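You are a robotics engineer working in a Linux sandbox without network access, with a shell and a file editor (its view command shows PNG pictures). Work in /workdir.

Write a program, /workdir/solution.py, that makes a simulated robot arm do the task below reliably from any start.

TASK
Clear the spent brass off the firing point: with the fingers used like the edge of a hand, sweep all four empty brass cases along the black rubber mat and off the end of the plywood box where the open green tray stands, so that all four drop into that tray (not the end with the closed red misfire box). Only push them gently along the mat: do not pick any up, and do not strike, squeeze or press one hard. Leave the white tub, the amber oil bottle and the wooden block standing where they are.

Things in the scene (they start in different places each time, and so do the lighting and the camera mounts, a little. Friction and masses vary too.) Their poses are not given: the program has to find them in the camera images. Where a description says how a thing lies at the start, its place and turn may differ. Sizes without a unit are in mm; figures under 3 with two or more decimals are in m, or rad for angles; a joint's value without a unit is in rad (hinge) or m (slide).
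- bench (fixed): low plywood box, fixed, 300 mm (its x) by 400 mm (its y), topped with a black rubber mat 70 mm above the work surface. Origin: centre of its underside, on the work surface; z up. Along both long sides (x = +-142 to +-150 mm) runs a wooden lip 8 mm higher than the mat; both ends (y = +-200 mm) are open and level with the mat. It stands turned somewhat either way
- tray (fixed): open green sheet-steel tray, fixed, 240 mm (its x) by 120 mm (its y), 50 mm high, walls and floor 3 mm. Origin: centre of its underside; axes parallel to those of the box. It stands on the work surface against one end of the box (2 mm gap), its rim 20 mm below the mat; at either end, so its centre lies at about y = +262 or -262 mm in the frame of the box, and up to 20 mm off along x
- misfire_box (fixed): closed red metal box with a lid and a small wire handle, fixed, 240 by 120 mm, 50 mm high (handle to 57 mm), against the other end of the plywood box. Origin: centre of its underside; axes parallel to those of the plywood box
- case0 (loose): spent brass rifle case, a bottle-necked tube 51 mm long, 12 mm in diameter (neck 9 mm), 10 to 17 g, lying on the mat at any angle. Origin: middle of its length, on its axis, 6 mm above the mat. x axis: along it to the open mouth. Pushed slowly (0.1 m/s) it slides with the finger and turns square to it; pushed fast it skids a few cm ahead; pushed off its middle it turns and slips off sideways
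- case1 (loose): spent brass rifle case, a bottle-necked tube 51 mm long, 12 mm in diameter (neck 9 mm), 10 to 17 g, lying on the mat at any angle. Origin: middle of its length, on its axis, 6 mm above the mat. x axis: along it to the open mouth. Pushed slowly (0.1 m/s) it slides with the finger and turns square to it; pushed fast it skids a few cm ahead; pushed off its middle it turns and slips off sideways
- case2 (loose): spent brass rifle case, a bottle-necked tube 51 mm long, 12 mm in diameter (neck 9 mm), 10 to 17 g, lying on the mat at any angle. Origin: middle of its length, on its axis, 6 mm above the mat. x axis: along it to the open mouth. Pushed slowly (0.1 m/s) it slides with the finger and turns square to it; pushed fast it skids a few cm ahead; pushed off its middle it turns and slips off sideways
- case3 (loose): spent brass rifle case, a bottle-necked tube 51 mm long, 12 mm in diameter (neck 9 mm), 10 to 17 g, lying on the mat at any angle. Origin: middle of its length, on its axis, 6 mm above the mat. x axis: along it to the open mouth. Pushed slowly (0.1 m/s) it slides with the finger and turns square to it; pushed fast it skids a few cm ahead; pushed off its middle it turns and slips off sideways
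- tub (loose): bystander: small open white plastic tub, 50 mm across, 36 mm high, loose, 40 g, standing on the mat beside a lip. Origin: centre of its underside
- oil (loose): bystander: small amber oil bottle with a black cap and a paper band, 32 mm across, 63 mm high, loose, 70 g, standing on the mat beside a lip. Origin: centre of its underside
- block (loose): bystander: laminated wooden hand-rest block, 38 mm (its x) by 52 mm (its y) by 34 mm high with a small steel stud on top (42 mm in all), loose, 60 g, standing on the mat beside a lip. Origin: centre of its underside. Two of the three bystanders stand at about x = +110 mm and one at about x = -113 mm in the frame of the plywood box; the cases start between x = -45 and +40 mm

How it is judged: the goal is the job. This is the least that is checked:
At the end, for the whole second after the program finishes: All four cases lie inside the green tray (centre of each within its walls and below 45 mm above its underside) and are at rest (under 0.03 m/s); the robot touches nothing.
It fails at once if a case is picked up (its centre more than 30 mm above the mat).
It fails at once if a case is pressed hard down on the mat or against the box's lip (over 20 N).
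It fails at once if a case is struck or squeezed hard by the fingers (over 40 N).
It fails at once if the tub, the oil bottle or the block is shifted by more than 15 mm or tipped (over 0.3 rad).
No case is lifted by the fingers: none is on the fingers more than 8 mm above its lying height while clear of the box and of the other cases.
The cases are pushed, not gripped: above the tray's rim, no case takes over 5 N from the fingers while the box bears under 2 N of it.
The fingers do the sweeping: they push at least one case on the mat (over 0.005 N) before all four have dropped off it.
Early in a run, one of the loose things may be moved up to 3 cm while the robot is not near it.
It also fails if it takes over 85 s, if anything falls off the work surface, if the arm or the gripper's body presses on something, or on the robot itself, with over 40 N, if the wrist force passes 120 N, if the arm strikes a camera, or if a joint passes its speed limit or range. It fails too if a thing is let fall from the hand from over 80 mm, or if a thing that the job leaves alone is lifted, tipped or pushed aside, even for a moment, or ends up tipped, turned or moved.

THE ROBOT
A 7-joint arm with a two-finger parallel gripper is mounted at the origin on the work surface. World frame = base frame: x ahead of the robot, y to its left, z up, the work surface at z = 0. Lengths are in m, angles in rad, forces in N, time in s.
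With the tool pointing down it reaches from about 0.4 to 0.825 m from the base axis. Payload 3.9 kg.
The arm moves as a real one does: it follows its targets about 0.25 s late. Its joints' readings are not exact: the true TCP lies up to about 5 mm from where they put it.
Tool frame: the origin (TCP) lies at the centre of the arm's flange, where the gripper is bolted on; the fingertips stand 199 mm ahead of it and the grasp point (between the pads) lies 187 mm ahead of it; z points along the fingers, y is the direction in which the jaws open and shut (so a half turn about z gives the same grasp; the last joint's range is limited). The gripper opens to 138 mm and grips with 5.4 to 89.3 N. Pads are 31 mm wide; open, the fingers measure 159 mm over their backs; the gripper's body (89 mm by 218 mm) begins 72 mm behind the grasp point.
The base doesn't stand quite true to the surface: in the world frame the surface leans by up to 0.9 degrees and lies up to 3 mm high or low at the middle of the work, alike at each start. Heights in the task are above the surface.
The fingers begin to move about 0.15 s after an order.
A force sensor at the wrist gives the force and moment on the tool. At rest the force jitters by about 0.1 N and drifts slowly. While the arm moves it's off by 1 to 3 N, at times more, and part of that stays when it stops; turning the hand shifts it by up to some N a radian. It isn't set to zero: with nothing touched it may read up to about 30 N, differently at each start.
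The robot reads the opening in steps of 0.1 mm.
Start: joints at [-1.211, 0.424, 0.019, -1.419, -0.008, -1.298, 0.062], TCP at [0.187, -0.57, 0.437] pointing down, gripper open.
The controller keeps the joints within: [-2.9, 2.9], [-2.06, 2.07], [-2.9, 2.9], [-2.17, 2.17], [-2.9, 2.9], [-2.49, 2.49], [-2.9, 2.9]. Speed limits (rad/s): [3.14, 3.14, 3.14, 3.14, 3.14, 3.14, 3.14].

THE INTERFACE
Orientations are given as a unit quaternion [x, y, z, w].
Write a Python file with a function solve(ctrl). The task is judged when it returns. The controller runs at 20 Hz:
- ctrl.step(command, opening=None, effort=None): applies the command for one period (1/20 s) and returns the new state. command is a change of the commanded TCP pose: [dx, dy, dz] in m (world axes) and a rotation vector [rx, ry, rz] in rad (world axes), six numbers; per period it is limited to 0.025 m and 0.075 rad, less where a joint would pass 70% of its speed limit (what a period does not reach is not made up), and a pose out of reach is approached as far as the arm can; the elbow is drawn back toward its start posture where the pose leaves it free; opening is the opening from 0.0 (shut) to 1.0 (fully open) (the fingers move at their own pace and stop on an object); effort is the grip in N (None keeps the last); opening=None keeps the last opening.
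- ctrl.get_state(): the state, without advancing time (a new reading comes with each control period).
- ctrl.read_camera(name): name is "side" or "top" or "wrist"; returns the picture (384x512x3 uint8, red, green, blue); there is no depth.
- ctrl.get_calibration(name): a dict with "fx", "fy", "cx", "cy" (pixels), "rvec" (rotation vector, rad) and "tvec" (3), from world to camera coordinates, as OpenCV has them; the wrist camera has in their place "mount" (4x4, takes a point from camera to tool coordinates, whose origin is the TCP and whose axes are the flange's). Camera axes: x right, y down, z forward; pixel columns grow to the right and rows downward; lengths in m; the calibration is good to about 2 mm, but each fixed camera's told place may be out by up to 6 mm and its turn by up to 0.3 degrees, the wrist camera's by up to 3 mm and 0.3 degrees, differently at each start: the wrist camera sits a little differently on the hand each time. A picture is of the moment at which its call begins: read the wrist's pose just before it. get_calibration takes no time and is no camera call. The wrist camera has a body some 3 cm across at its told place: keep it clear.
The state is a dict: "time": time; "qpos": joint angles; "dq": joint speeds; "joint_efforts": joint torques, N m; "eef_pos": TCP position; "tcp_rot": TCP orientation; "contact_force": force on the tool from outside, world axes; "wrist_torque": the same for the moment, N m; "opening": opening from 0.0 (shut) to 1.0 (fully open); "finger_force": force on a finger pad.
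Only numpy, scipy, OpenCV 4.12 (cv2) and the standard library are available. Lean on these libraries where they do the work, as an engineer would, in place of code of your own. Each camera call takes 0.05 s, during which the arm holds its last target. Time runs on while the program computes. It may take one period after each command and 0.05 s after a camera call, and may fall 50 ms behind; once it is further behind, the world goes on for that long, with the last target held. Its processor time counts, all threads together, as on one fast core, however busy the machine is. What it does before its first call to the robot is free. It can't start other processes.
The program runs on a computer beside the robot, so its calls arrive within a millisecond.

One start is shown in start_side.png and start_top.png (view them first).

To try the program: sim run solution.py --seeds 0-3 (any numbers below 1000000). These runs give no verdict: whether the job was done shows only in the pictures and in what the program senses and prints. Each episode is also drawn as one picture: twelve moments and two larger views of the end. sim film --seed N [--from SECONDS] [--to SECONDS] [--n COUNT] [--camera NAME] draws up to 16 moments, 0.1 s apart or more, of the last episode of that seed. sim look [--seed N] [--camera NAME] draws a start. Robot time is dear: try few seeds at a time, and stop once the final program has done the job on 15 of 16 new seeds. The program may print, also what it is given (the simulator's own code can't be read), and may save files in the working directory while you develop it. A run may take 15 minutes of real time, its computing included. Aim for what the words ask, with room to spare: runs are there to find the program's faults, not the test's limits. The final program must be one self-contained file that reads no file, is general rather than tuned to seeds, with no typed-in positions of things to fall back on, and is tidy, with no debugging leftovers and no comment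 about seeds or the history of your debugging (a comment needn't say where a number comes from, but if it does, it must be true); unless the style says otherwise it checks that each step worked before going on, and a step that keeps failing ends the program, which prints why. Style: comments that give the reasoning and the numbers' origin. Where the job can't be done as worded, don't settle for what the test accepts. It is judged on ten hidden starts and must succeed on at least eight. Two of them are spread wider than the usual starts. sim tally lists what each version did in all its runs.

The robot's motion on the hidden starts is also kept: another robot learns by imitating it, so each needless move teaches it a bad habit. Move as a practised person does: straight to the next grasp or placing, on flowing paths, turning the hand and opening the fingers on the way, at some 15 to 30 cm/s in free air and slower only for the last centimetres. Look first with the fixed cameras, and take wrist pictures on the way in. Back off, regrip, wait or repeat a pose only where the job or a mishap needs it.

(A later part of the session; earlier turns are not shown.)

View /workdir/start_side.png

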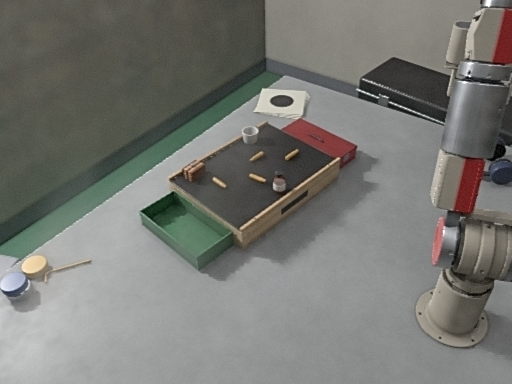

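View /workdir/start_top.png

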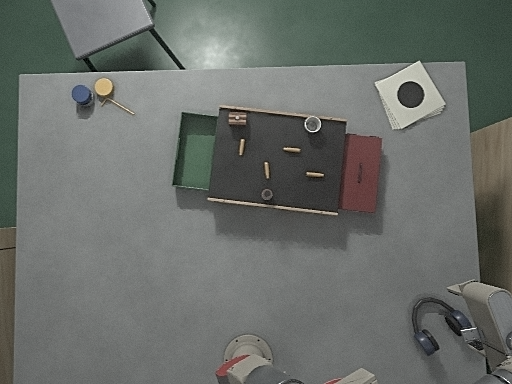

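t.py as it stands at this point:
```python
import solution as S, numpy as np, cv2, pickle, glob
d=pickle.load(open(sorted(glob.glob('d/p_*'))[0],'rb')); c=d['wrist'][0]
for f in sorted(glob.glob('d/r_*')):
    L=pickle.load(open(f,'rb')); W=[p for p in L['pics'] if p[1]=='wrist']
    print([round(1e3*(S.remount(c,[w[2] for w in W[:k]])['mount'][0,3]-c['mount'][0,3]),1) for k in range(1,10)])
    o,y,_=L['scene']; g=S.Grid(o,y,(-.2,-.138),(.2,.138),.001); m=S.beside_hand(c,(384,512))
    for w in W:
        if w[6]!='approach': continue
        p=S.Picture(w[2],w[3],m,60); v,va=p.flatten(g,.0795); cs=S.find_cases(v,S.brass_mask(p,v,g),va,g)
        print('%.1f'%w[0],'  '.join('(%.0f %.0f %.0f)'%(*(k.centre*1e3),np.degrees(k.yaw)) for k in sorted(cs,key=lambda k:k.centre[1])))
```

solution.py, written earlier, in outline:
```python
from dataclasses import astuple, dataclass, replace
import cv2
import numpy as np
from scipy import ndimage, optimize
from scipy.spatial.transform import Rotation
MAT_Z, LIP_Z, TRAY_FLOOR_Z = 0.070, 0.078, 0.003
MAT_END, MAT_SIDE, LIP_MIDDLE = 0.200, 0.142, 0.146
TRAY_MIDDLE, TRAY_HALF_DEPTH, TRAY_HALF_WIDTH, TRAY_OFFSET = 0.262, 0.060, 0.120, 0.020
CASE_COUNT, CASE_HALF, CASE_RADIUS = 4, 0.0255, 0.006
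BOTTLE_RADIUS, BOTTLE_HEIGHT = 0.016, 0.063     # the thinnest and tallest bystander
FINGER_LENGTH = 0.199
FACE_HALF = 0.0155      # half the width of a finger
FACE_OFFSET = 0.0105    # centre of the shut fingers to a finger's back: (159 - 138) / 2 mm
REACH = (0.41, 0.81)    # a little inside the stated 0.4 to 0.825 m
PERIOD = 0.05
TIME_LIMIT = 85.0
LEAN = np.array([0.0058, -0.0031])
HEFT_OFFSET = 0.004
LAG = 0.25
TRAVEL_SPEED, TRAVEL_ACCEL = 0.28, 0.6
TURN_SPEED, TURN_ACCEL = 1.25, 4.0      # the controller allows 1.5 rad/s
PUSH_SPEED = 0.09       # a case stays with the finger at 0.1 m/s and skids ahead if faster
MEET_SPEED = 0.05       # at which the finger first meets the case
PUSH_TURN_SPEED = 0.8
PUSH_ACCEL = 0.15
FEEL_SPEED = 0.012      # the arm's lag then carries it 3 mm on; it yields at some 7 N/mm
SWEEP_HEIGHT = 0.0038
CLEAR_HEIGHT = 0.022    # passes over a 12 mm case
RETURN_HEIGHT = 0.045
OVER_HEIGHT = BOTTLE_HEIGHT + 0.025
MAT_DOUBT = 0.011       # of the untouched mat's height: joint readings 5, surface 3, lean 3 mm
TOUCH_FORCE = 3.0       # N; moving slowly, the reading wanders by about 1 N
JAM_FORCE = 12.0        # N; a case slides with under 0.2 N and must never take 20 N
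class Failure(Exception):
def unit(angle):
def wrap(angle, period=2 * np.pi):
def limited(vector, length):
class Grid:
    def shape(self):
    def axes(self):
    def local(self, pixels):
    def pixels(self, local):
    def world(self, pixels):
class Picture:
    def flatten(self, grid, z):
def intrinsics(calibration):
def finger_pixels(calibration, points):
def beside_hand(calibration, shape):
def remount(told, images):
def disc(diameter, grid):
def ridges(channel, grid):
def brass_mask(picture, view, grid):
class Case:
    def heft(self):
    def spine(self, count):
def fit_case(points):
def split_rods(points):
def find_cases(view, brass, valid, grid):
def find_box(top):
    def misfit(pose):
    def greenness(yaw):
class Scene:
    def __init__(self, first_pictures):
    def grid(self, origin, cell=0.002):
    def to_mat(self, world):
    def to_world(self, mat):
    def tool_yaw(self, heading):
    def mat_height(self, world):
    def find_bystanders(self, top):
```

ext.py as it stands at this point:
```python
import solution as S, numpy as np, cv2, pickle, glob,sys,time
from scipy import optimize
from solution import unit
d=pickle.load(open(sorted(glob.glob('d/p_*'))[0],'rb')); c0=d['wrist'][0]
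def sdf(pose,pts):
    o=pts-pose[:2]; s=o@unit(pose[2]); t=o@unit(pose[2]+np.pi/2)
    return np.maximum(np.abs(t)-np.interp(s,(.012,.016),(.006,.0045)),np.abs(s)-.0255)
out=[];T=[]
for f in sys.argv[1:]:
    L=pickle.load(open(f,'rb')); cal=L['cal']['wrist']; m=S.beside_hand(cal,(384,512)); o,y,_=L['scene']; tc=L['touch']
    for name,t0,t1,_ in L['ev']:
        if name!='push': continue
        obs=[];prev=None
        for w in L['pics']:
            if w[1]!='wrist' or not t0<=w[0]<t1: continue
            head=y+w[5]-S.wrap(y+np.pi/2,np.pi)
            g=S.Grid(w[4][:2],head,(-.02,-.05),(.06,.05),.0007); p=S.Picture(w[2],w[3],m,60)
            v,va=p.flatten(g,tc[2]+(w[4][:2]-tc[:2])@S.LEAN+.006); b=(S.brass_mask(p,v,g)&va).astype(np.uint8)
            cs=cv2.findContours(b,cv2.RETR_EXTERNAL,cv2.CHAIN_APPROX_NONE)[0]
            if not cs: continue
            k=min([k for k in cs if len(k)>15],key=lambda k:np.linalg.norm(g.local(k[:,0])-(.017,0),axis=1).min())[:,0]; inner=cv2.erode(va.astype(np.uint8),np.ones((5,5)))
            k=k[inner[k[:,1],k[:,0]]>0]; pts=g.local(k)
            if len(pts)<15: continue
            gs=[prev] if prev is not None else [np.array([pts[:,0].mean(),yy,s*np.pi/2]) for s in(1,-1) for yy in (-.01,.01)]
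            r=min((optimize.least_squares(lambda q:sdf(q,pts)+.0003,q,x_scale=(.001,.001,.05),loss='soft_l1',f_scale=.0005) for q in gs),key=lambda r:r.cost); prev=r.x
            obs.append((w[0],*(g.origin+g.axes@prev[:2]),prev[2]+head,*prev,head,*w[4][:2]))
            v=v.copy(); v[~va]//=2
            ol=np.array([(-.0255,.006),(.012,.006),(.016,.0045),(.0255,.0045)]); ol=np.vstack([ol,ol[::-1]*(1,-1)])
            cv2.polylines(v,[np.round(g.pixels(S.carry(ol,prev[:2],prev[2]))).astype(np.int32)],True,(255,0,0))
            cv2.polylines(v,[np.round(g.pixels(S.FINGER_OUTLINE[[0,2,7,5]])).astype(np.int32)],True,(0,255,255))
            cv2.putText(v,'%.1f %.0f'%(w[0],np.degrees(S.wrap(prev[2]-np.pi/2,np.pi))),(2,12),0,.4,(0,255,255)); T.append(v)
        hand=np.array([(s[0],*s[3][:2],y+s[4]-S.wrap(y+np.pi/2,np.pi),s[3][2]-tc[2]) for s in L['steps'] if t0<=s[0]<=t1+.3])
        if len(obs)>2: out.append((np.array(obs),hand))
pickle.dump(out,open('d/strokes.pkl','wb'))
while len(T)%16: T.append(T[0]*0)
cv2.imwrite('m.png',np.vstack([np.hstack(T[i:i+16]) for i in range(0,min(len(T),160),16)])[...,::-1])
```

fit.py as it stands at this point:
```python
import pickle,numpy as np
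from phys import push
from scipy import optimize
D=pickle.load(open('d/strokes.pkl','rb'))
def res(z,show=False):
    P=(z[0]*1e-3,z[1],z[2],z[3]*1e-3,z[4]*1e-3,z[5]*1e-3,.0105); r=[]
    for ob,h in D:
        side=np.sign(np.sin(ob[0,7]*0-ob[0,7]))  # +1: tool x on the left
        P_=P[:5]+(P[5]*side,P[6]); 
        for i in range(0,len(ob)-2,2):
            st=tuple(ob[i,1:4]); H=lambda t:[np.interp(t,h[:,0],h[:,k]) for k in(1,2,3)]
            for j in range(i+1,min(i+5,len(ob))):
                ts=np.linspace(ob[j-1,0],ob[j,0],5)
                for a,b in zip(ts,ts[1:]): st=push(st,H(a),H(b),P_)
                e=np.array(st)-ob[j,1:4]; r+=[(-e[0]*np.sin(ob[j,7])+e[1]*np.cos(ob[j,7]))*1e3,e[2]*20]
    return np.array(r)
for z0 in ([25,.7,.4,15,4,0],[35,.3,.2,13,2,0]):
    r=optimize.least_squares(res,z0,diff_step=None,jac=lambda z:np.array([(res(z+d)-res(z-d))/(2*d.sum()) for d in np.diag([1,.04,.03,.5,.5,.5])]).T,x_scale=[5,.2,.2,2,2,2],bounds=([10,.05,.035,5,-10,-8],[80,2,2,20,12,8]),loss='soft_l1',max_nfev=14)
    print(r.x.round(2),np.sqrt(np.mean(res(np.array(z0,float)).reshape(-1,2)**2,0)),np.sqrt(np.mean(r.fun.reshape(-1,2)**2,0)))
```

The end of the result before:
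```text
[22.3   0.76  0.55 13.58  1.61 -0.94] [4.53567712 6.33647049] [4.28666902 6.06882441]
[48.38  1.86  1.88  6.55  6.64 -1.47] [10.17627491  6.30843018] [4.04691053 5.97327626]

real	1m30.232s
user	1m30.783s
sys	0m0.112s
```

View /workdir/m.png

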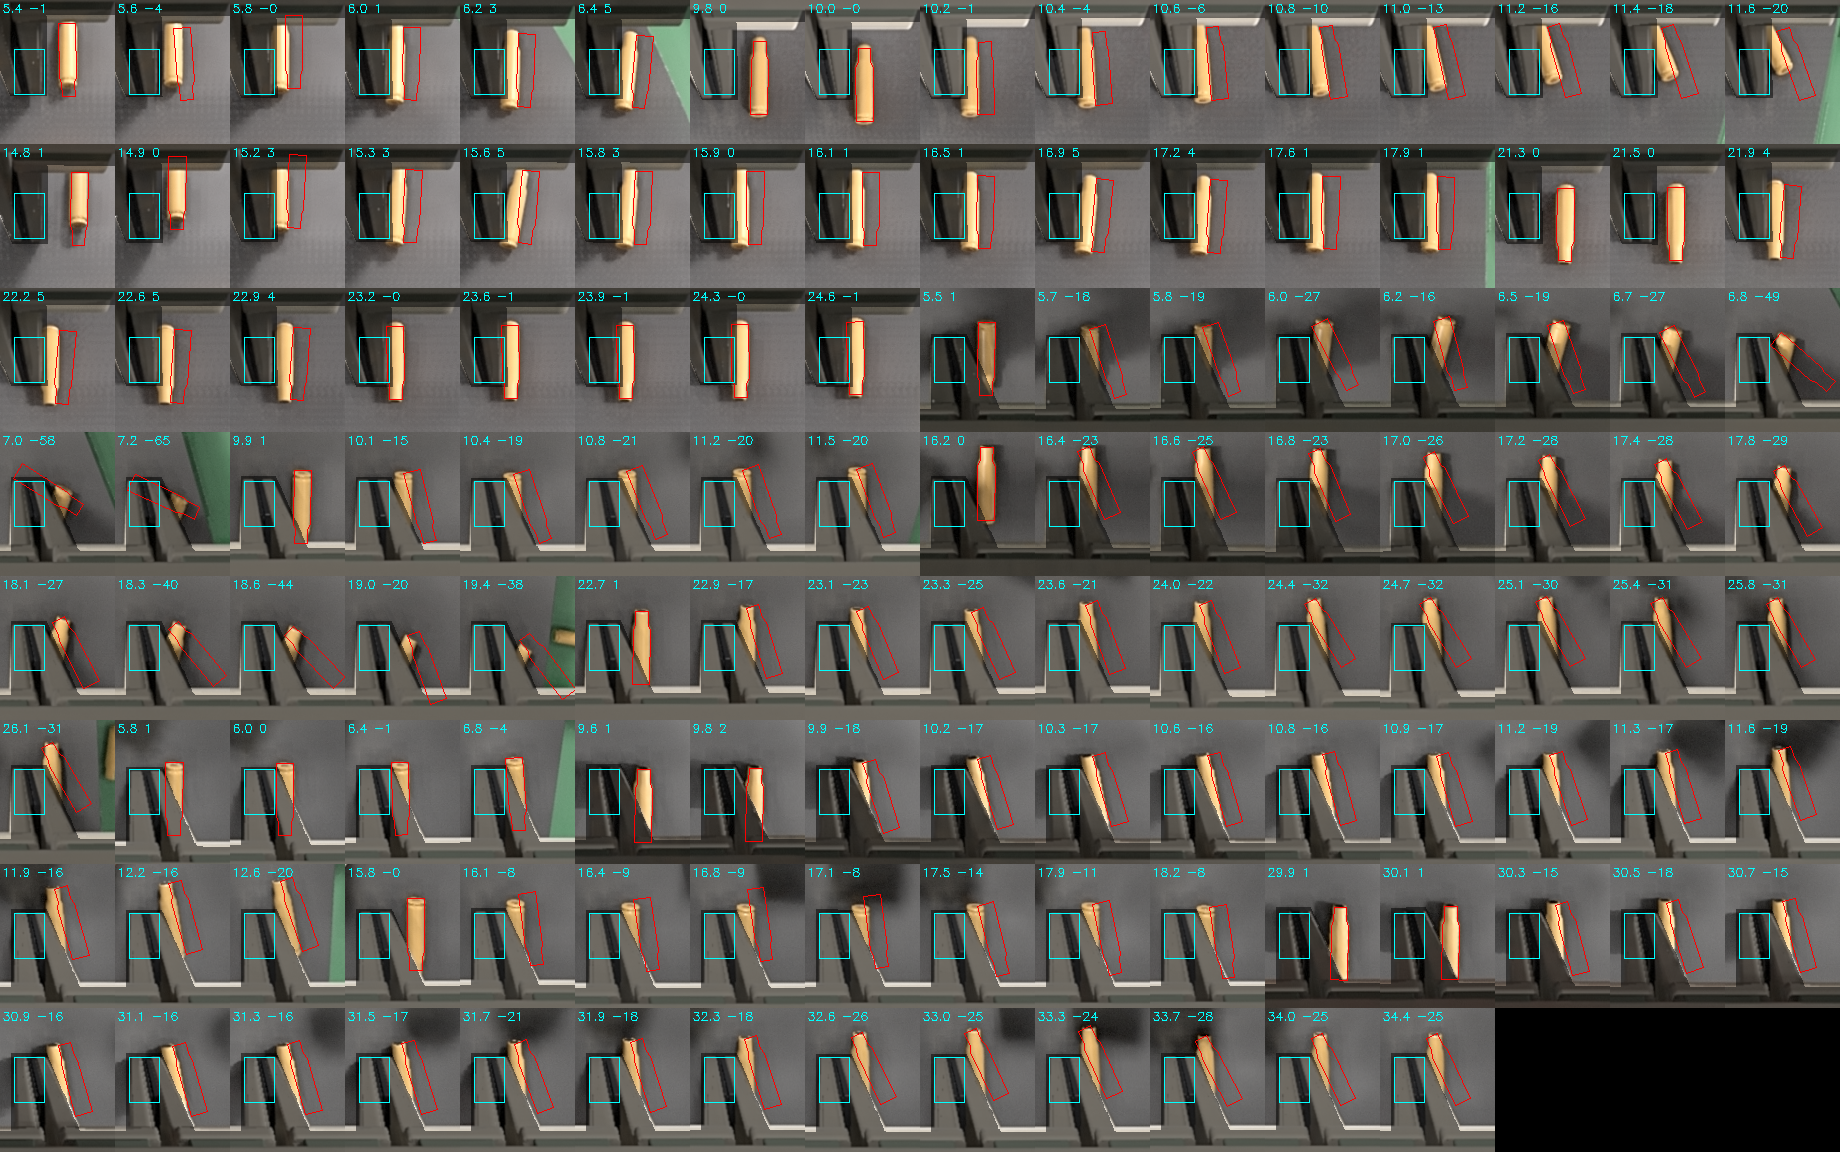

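```bash
cd /workdir; python3 - <<'E'
s=open('ext.py').read()
i=s.index("            cs=cv2.findContours"); j=s.index("            obs.append")
s=s[:i]+'''            if b.sum()<60: continue
            ev=cv2.copyMakeBorder((2*b.astype(np.float32)-1)*va,30,30,30,30,cv2.BORDER_CONSTANT); best=(-1e9,)
            for a in (np.r_[np.arange(80,101,2),np.arange(-100,-79,2)] if prev is None else np.degrees(prev[2])+np.arange(-20,21,1.)):
                a=np.radians(a); yy,xx=np.mgrid[-42:43,-42:43]*g.cell
                tm=np.clip(.5-(sdf(np.array([0,0,a]),np.dstack([xx,yy]))+.0002)/g.cell,0,1).astype(np.float32)
                _,sc,_,loc=cv2.minMaxLoc(cv2.matchTemplate(ev,tm,cv2.TM_CCORR))
                if sc>best[0]: best=(sc,*g.local(np.array(loc)+12),a)
            prev=np.array(best[1:])
'''+s[j:]
s=s.replace("obs=[];prev=None","obs=[];prev=None; first=True")
s=s.replace("            ev=cv2","            if prev is None: prev=np.array([0,0,ends.pop(0)*np.pi/2*np.sign(np.sin(w[5]-head))])\n            ev=cv2")
s=s.replace("out=[];T=[]","out=[];T=[]; ends=[-1,-1,-1,1, -1,-1,1,1, -1,1,-1,1]")
s=s.replace("out.append((np.array(obs),hand))","out.append((np.array(obs),hand,np.sign(np.sin(S.wrap(y+np.pi/2,np.pi)-y))))")
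open('ext.py','w').write(s)
s=open('fit.py').read()
s=s.replace("for ob,h in D:","for ob,h,side in D:").replace("        side=np.sign(np.sin(ob[0,7]*0-ob[0,7]))  # +1: tool x on the left\n","")
s=s.replace("st=tuple(ob[i,1:4]);","st=seat(ob[i],P_);").replace("def res(","""def seat(o,P):
    st=tuple(o[1:4]); n=np.array([np.cos(o[7]),np.sin(o[7])])
    if o[4]>.021 and abs(np.cos(o[6]))<.1: return st
    # slide the case along the heading until it just touches
    h=np.array(o[8:10]); k=0
    for k in np.arange(-.008,.008,.0003):
        if np.linalg.norm(np.subtract(push(st,(*(h+n*k),o[7]),(*(h+n*(k+.0003)),o[7]),P),st))>1e-7: break
    return (st[0]-n[0]*k,st[1]-n[1]*k,st[2])
def res(""")
open('fit.py','w').write(s)
E
python3 ext.py d/r_791688723.pkl d/r_792052782.pkl d/r_837084305.pkl; python3 fit.py
```

View /workdir/m.png

```text
[26.76  0.3   0.04 11.01  1.77  3.21] [5.3454579  2.36412454] [3.21928543 2.02249406]
[26.42  0.28  0.04 10.56  1.74  2.76] [4.59211783 2.33019677] [3.22043738 2.0309465 ]
```

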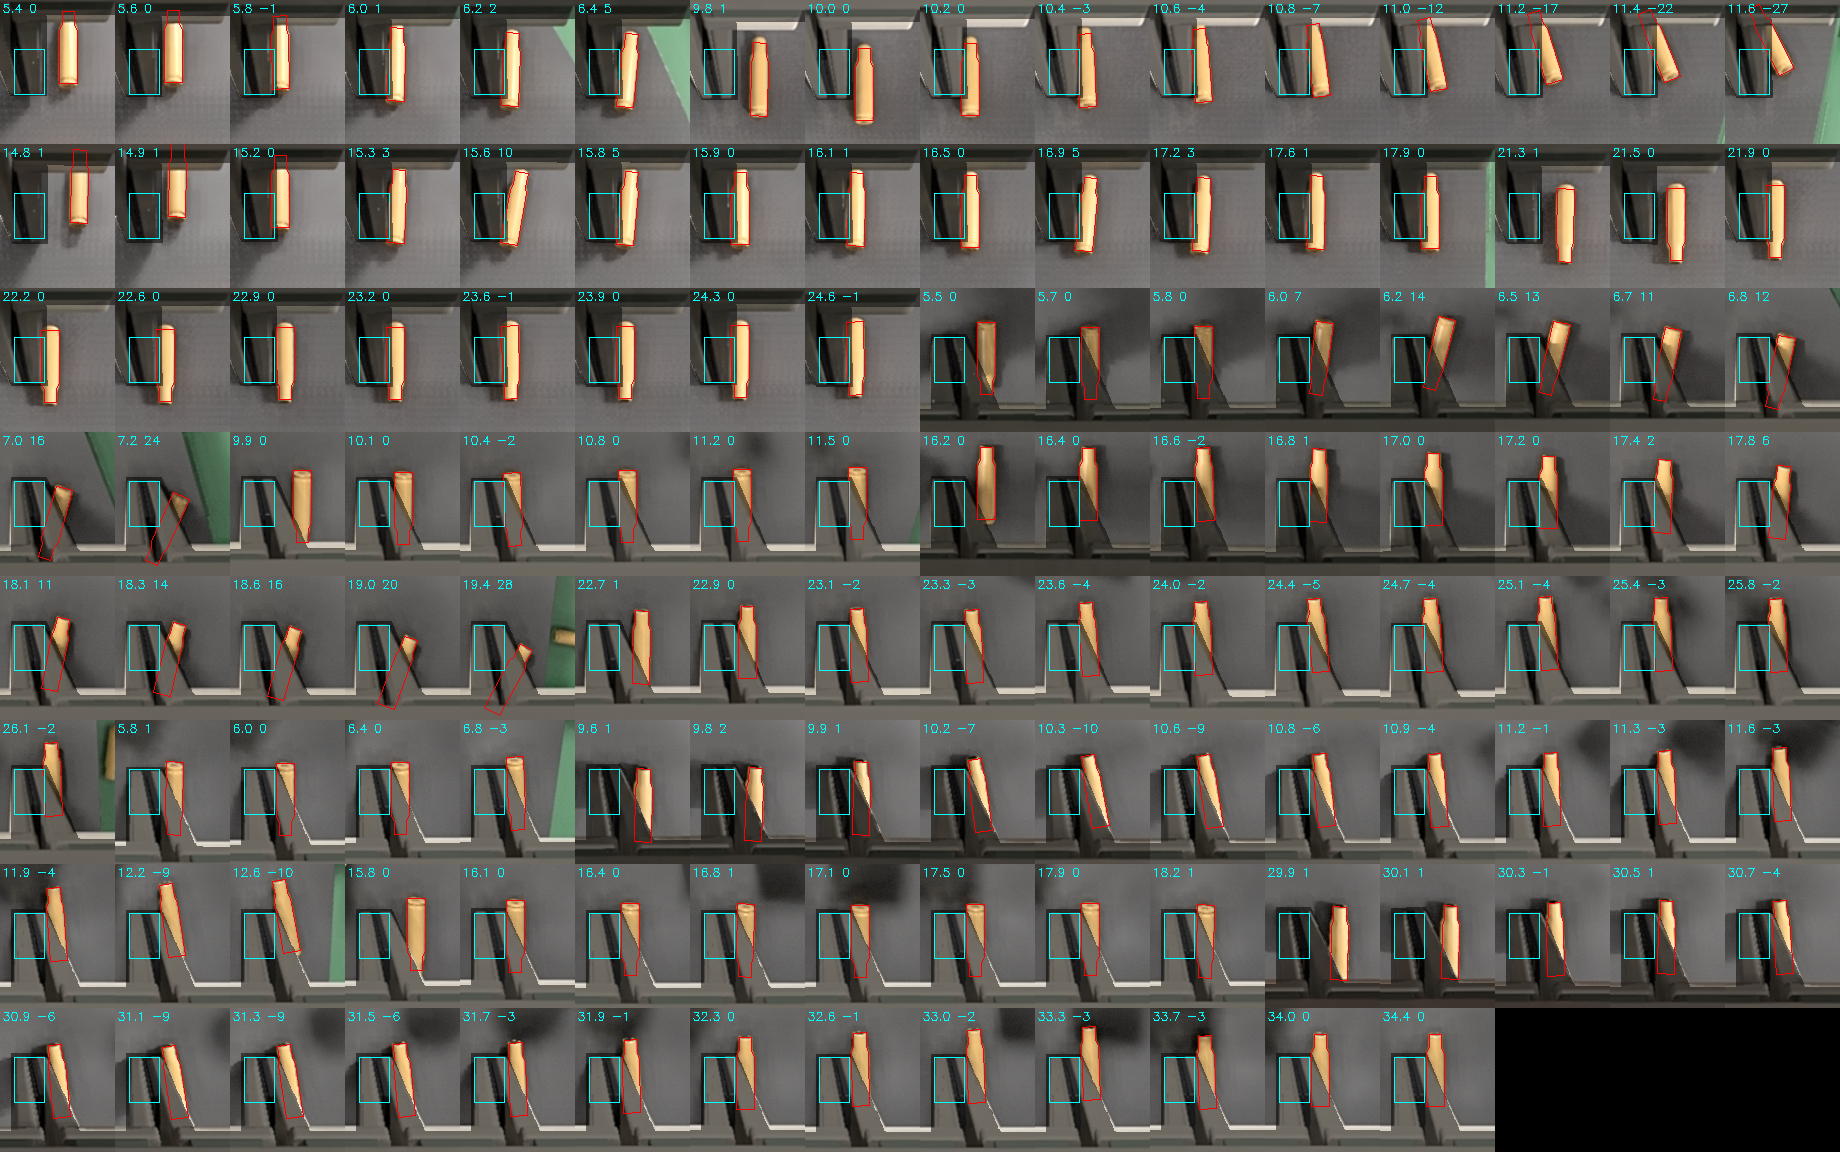

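```bash
cd /workdir; cat > t.py <<'E'
import pickle,numpy as np
from solution import unit,wrap
D=pickle.load(open('d/strokes.pkl','rb'))
print('t  x_ctr(tool x) ahead beta(+: rear leads) | case fwd, axial(toolx), kappa(+: rear advancing) | hand fwd, lat, kappa, h')
for ob,h,side in D:
    print('side',side,'neck front' if np.sin(ob[0,6])*side>0 else 'base front')
    for a,b in zip(ob,ob[1:]):
        ang=(a[3]+b[3])/2; ax=unit(ang); hd=(a[7]+b[7])/2; tx=unit(hd+side*np.pi/2)
        if ax@tx<0: ax=-ax
        n=np.array([-ax[1],ax[0]]); n*=np.sign(n@unit(hd)); d=b[1:3]-a[1:3]; e=b[8:10]-a[8:10]; f=d@n
        if f<.002: continue
        print('%5.1f %5.1f %5.1f %4.0f | %5.1f %5.1f %5.1f | %5.1f %5.1f %5.1f  %4.1f'%(a[0],side*(a[5]+b[5])*500,(a[4]+b[4])*500,side*np.degrees(wrap((a[6]+b[6])/2-np.pi/2,np.pi)),f*1e3,d@ax*1e3,side*(b[3]-a[3])/f,e@unit(hd)*1e3,e@tx*1e3,side*(b[7]-a[7])/f,1e3*np.interp(a[0],h[:,0],h[:,4])))
E
python3 t.py
```

```text
t  x_ctr(tool x) ahead beta(+: rear leads) | case fwd, axial(toolx), kappa(+: rear advancing) | hand fwd, lat, kappa, h
side 1.0 base front
  5.6 -15.7  17.8   -0 |   4.0  -0.9 -14.9 |  10.2  -4.4 -10.5   6.3
  5.8  -9.4  15.3    0 |  14.9   0.4  -6.1 |  15.3  -6.1  -8.5   4.5
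  6.0  -3.5  15.7    2 |  17.2  -0.7  -6.8 |  17.6  -1.6  -7.8   3.9
  6.2  -1.4  16.4    3 |  19.1  -0.1  -3.4 |  17.9   2.3  -6.2   3.9
side 1.0 base front
 10.0   7.0  18.1    0 |   6.4   2.4   4.6 |  12.9   5.4   4.6   0.5
 10.2   2.1  15.3   -2 |  12.8   0.1   4.8 |  12.4   4.3   8.9   3.4
 10.4  -2.8  15.7   -4 |  16.1   0.1   6.1 |  15.7   0.8   7.2   4.6
 10.6  -6.3  16.1   -6 |  19.1   1.1   2.0 |  17.9   1.3   4.7   4.8
 10.8 -10.1  16.1   -9 |  20.2  -1.3  -0.2 |  19.5  -1.8   4.1   4.6
 11.0 -14.7  15.0  -15 |  19.4  -0.5  -0.3 |  18.9  -1.7   4.2   4.5
 11.2 -17.8  13.9  -20 |  19.4   0.0  -0.1 |  17.5  -6.2   4.4   4.3
 11.4 -20.6  12.5  -25 |  19.1  -0.5   0.1 |  17.4  -5.3   4.6   4.3
side 1.0 base front
 15.2 -11.9  15.7    2 |  12.8   0.8  -6.7 |  13.0  -7.2 -10.8   3.7
 15.3  -5.9  17.4    7 |  10.2  -0.0  -2.9 |   8.9   2.4 -14.9   3.7
 15.6  -5.2  17.8    7 |   6.6   0.3 -34.5 |   8.6   3.7 -21.3   3.5
 15.8  -5.2  16.0    2 |  12.8  -0.1 -17.1 |  15.6   2.6 -10.3   3.4
 15.9  -4.9  15.3    0 |  17.2  -0.2  -5.5 |  17.0   1.0  -6.5   3.4
 16.1  -3.8  15.3    0 |  32.2   0.1  -5.2 |  33.5   1.3  -4.7   3.5
 16.5  -2.1  15.7    2 |  35.9  -0.1  -0.4 |  34.7   0.9  -2.8   4.1
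 16.9  -1.0  16.4    4 |  29.2   1.1  -3.6 |  29.1   4.3  -2.4   4.2
 17.2  -1.7  16.1    2 |  30.7  -0.0  -3.2 |  31.5   3.4  -2.0   4.2
 17.6  -2.4  15.3    0 |  32.2   0.2  -2.0 |  33.0   1.2  -1.4   4.3
side 1.0 neck front
 21.5   4.9  20.6    0 |  23.2   0.8  -2.1 |  34.2   3.9  -2.1  -0.5
 21.9   4.2  15.0    0 |  22.5  -0.5  -0.3 |  22.5  -1.1  -0.3   3.5
 22.2   4.2  15.0    0 |  32.1  -0.1   0.4 |  32.2   0.4   0.4   5.2
 22.6   3.2  16.7    0 |  41.7  -0.0   0.2 |  38.2   1.3   0.2   4.2
 22.9   2.5  16.7    0 |  21.6   0.3   1.1 |  25.2  -0.0   1.1   3.8
 23.2   2.1  15.0   -0 |  31.8   0.1  -0.3 |  31.8   0.4   0.3   3.7
 23.6   1.8  15.0   -0 |  30.4  -0.3   0.9 |  30.4  -0.7   0.3   3.8
 23.9   1.4  15.0    0 |  33.0   0.1   0.1 |  33.0   0.8   0.1   3.7
 24.3   0.0  15.0   -0 |  29.9  -0.3  -0.4 |  29.9   1.4   0.2   7.0
side -1.0 base front
  5.7  -2.1  17.8   -0 |   8.1  -0.7   4.4 |   9.4  -2.0   4.4   6.9
  5.8  -0.4  17.8   -3 |   8.8  -0.8   0.8 |   7.3  -6.5  14.7   5.4
  6.0   2.8  19.5  -11 |   7.3   1.0   5.3 |   5.7  -7.0  22.1   4.5
  6.2   2.8  20.6  -14 |   8.9  -0.0  19.8 |   9.1  -1.9  17.9   4.0
  6.5  -1.1  19.9  -12 |  11.0   1.1  17.7 |  12.2  -0.2  14.5   3.7
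  6.7  -6.0  18.5  -11 |  16.0  -0.0   8.3 |  16.2  -0.4   9.4   3.5
  6.8 -11.2  17.8  -14 |  20.2   0.5   2.6 |  18.3  -1.7   6.1   3.4
  7.0 -15.8  16.8  -20 |  18.4   0.1  -2.1 |  17.8  -3.7   5.5   3.3
side -1.0 base front
 10.1  -3.5  18.8    1 |  22.2   0.2  -1.3 |  26.0   2.5  -2.8   2.1
 10.4  -2.8  16.8    1 |  29.9   0.0  -3.0 |  30.7  -0.6  -1.8   3.9
 10.8  -1.4  16.4   -0 |  31.4   0.6  -3.1 |  31.5   1.5  -3.1   3.8
 11.2  -0.4  16.4   -0 |  31.8   1.7  -3.6 |  31.8   2.2  -3.6   3.5
side -1.0 neck front
 16.4  13.6  17.4    1 |   7.4   0.6   5.6 |   6.8   0.6   0.9   0.6
 16.6  13.3  17.4    0 |   4.5   0.4  13.2 |   6.6  -0.8  24.9   3.7
 16.8  11.5  17.1   -0 |   8.0  -0.4  20.8 |   9.7  -0.2  18.6   4.9
 17.0   9.1  17.1   -0 |  11.7   0.3  13.3 |  13.1  -0.3  13.3   4.7
 17.2   6.6  17.1   -1 |  16.1   0.1   6.7 |  17.1   0.1   8.9   4.4
 17.4   3.1  17.8   -4 |  32.8   0.2   3.2 |  31.9  -1.0   5.4   4.1
 17.8  -1.8  18.8   -9 |  33.3  -1.8   0.6 |  31.8  -3.1   3.2   3.8
 18.1  -6.3  18.8  -12 |  17.8  -0.7  -0.2 |  17.6  -1.9   2.8   3.6
 18.3  -9.5  18.5  -15 |  34.2  -0.8   1.8 |  31.9  -8.5   2.8   3.4
 18.6 -14.0  17.8  -18 |  33.5  -2.2  -0.1 |  31.7  -7.3   2.0   3.3
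 19.0 -19.6  15.7  -24 |  34.1  -1.8  -1.7 |  31.6 -11.9   2.4   3.1
side -1.0 neck front
 22.9   2.8  18.5    1 |  10.3  -0.4  -3.2 |  12.9   3.2  -6.6   1.3
 23.1   1.4  17.1    2 |  15.0  -0.1  -7.8 |  14.8   3.6  -9.0   3.5
 23.3   3.5  17.1    4 |  30.2  -1.2  -6.1 |  29.6  -0.8  -6.7   3.4
 23.6   6.3  16.8    3 |  32.2  -0.0  -4.6 |  32.2   2.8  -3.5   1.4
 24.0   7.7  16.4    4 |  32.3  -0.2  -0.6 |  31.7   0.8  -2.2   5.7
 24.4   8.7  16.4    4 |  32.3   0.3  -1.9 |  31.8   3.6  -1.4   5.6
 24.7   9.4  16.4    4 |  32.0  -0.2  -1.1 |  31.6   1.2  -1.1   6.7
 25.1   9.8  16.4    4 |  31.9  -0.6  -1.4 |  31.6   2.5  -0.9   3.0
 25.4   9.1  16.4    2 |  31.8  -0.3  -1.3 |  31.5   2.1  -0.7   2.4
 25.8   8.7  16.4    2 |  31.7   0.3  -0.4 |  31.6   1.6  -0.4   3.1
side -1.0 base front
  5.8  -4.9  19.9   -0 |   4.6  -0.4   4.0 |   7.4   0.3   0.2   7.8
  6.0  -4.9  18.5   -0 |  19.7   0.0  -4.4 |  20.1   1.0  -4.4   6.4
  6.4  -2.8  18.8    2 |  32.8  -0.3  -1.5 |  32.4  -1.0  -3.1   3.5
side -1.0 neck front
  9.8  -6.7  22.0   -2 |   6.0  -0.1  -4.0 |  11.9  -3.5  -6.9   0.3
  9.9  -3.5  20.2    3 |  10.2  -0.1   1.2 |   8.6   0.9 -12.4   2.5
 10.2  -1.1  21.3    9 |   8.6   0.6 -11.6 |   8.6   2.4 -17.7   3.3
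 10.3   0.3  21.3    9 |   8.5  -1.2 -20.6 |   8.5   3.6 -18.6   3.6
 10.6   0.7  20.9    7 |   8.1  -0.2 -26.2 |   8.6   3.5 -19.8   3.7
 10.8   1.0  20.2    5 |   8.3  -0.2 -23.6 |   8.8   3.8 -19.4   3.8
 10.9   1.4  19.5    3 |   8.6  -0.5 -24.8 |   9.1   2.3 -18.7   3.8
 11.2   2.4  19.2    2 |  11.4  -1.0 -10.9 |  11.1   1.1 -14.0   3.8
 11.3   4.2  19.2    3 |  15.4  -0.3  -9.9 |  14.7   1.3  -9.9   3.9
 11.6   6.6  19.2    4 |  31.6  -1.6  -5.3 |  30.4   1.0  -5.8   3.9
 11.9   9.4  19.2    7 |  34.0  -0.5  -0.2 |  33.0   2.3  -2.8   4.2
 12.2  12.2  18.8   10 |  32.3   0.6  -1.5 |  31.7   4.3  -2.1   4.4
side -1.0 base front
 15.8   0.3  24.1   -0 |   6.2   0.4   0.1 |  17.4   1.8   0.1   3.2
 16.1  -1.4  18.5   -0 |  25.6  -0.0   0.8 |  25.6   1.7   0.8   1.9
 16.4  -2.8  18.5   -0 |  30.8   0.0   0.5 |  30.7  -0.1   1.0   5.4
 16.8  -3.5  18.5   -0 |  31.4  -0.4   1.5 |  31.3  -0.6   1.0   5.3
 17.1  -3.5  18.5   -0 |  31.4  -0.4   0.7 |  31.3  -1.5   0.7   4.4
 17.5  -2.8  18.5   -0 |  31.2  -0.2   0.5 |  31.2  -1.2   0.5   4.5
 17.9  -3.2  18.5   -0 |  31.5   0.7  -0.2 |  31.4   1.6   0.4   4.0
side -1.0 neck front
 30.1  -3.5  25.5   -0 |   7.5  -0.1   1.3 |  14.5  -1.5  -3.3   0.6
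 30.3  -1.8  20.6   -0 |   6.6  -0.1 -22.6 |   9.6   0.9 -17.3   2.9
 30.5  -1.1  19.5    2 |   8.7  -0.2  -7.0 |   8.2   2.9 -17.1   4.0
 30.7  -1.1  20.2    5 |   8.4  -0.2 -14.4 |   7.9   3.7 -18.5   4.2
 30.9  -1.4  20.9    8 |   7.6  -0.4 -13.6 |   7.1   4.5 -20.5   4.3
 31.1  -1.4  21.3    9 |   8.0  -1.0 -19.9 |   8.3   3.0 -19.9   4.4
 31.3  -0.7  20.9    8 |   7.8  -1.1 -27.3 |   8.7   2.6 -20.6   4.4
 31.5  -0.0  20.2    5 |   8.4  -0.8 -25.2 |   9.2   2.3 -19.0   4.4
 31.7   1.4  19.5    2 |  10.8  -0.5 -17.9 |  11.3   0.9 -14.6   4.4
 31.9   3.5  18.8    1 |  28.3   0.1  -8.4 |  28.2   2.4  -7.8   4.1
 32.3   5.9  18.5    1 |  34.2   0.0  -1.9 |  33.7  -0.9  -2.4   3.5
 32.6   8.4  18.5    2 |  33.5  -0.0  -0.2 |  33.3  -0.8  -0.7   5.3
 33.0  10.5  18.5    3 |  30.0   0.1   0.3 |  29.9  -0.5  -0.3   5.6
 33.3   8.4  18.8    3 |  32.6  -1.2  -0.5 |  31.8   7.1  -0.5   5.0
 33.7   5.9  18.8    2 |  30.7   0.6  -2.0 |  31.3   0.2  -0.3   3.4
 34.0   6.6  18.5   -0 |  31.7  -0.1   0.3 |  31.7  -0.3   0.3   3.4
```

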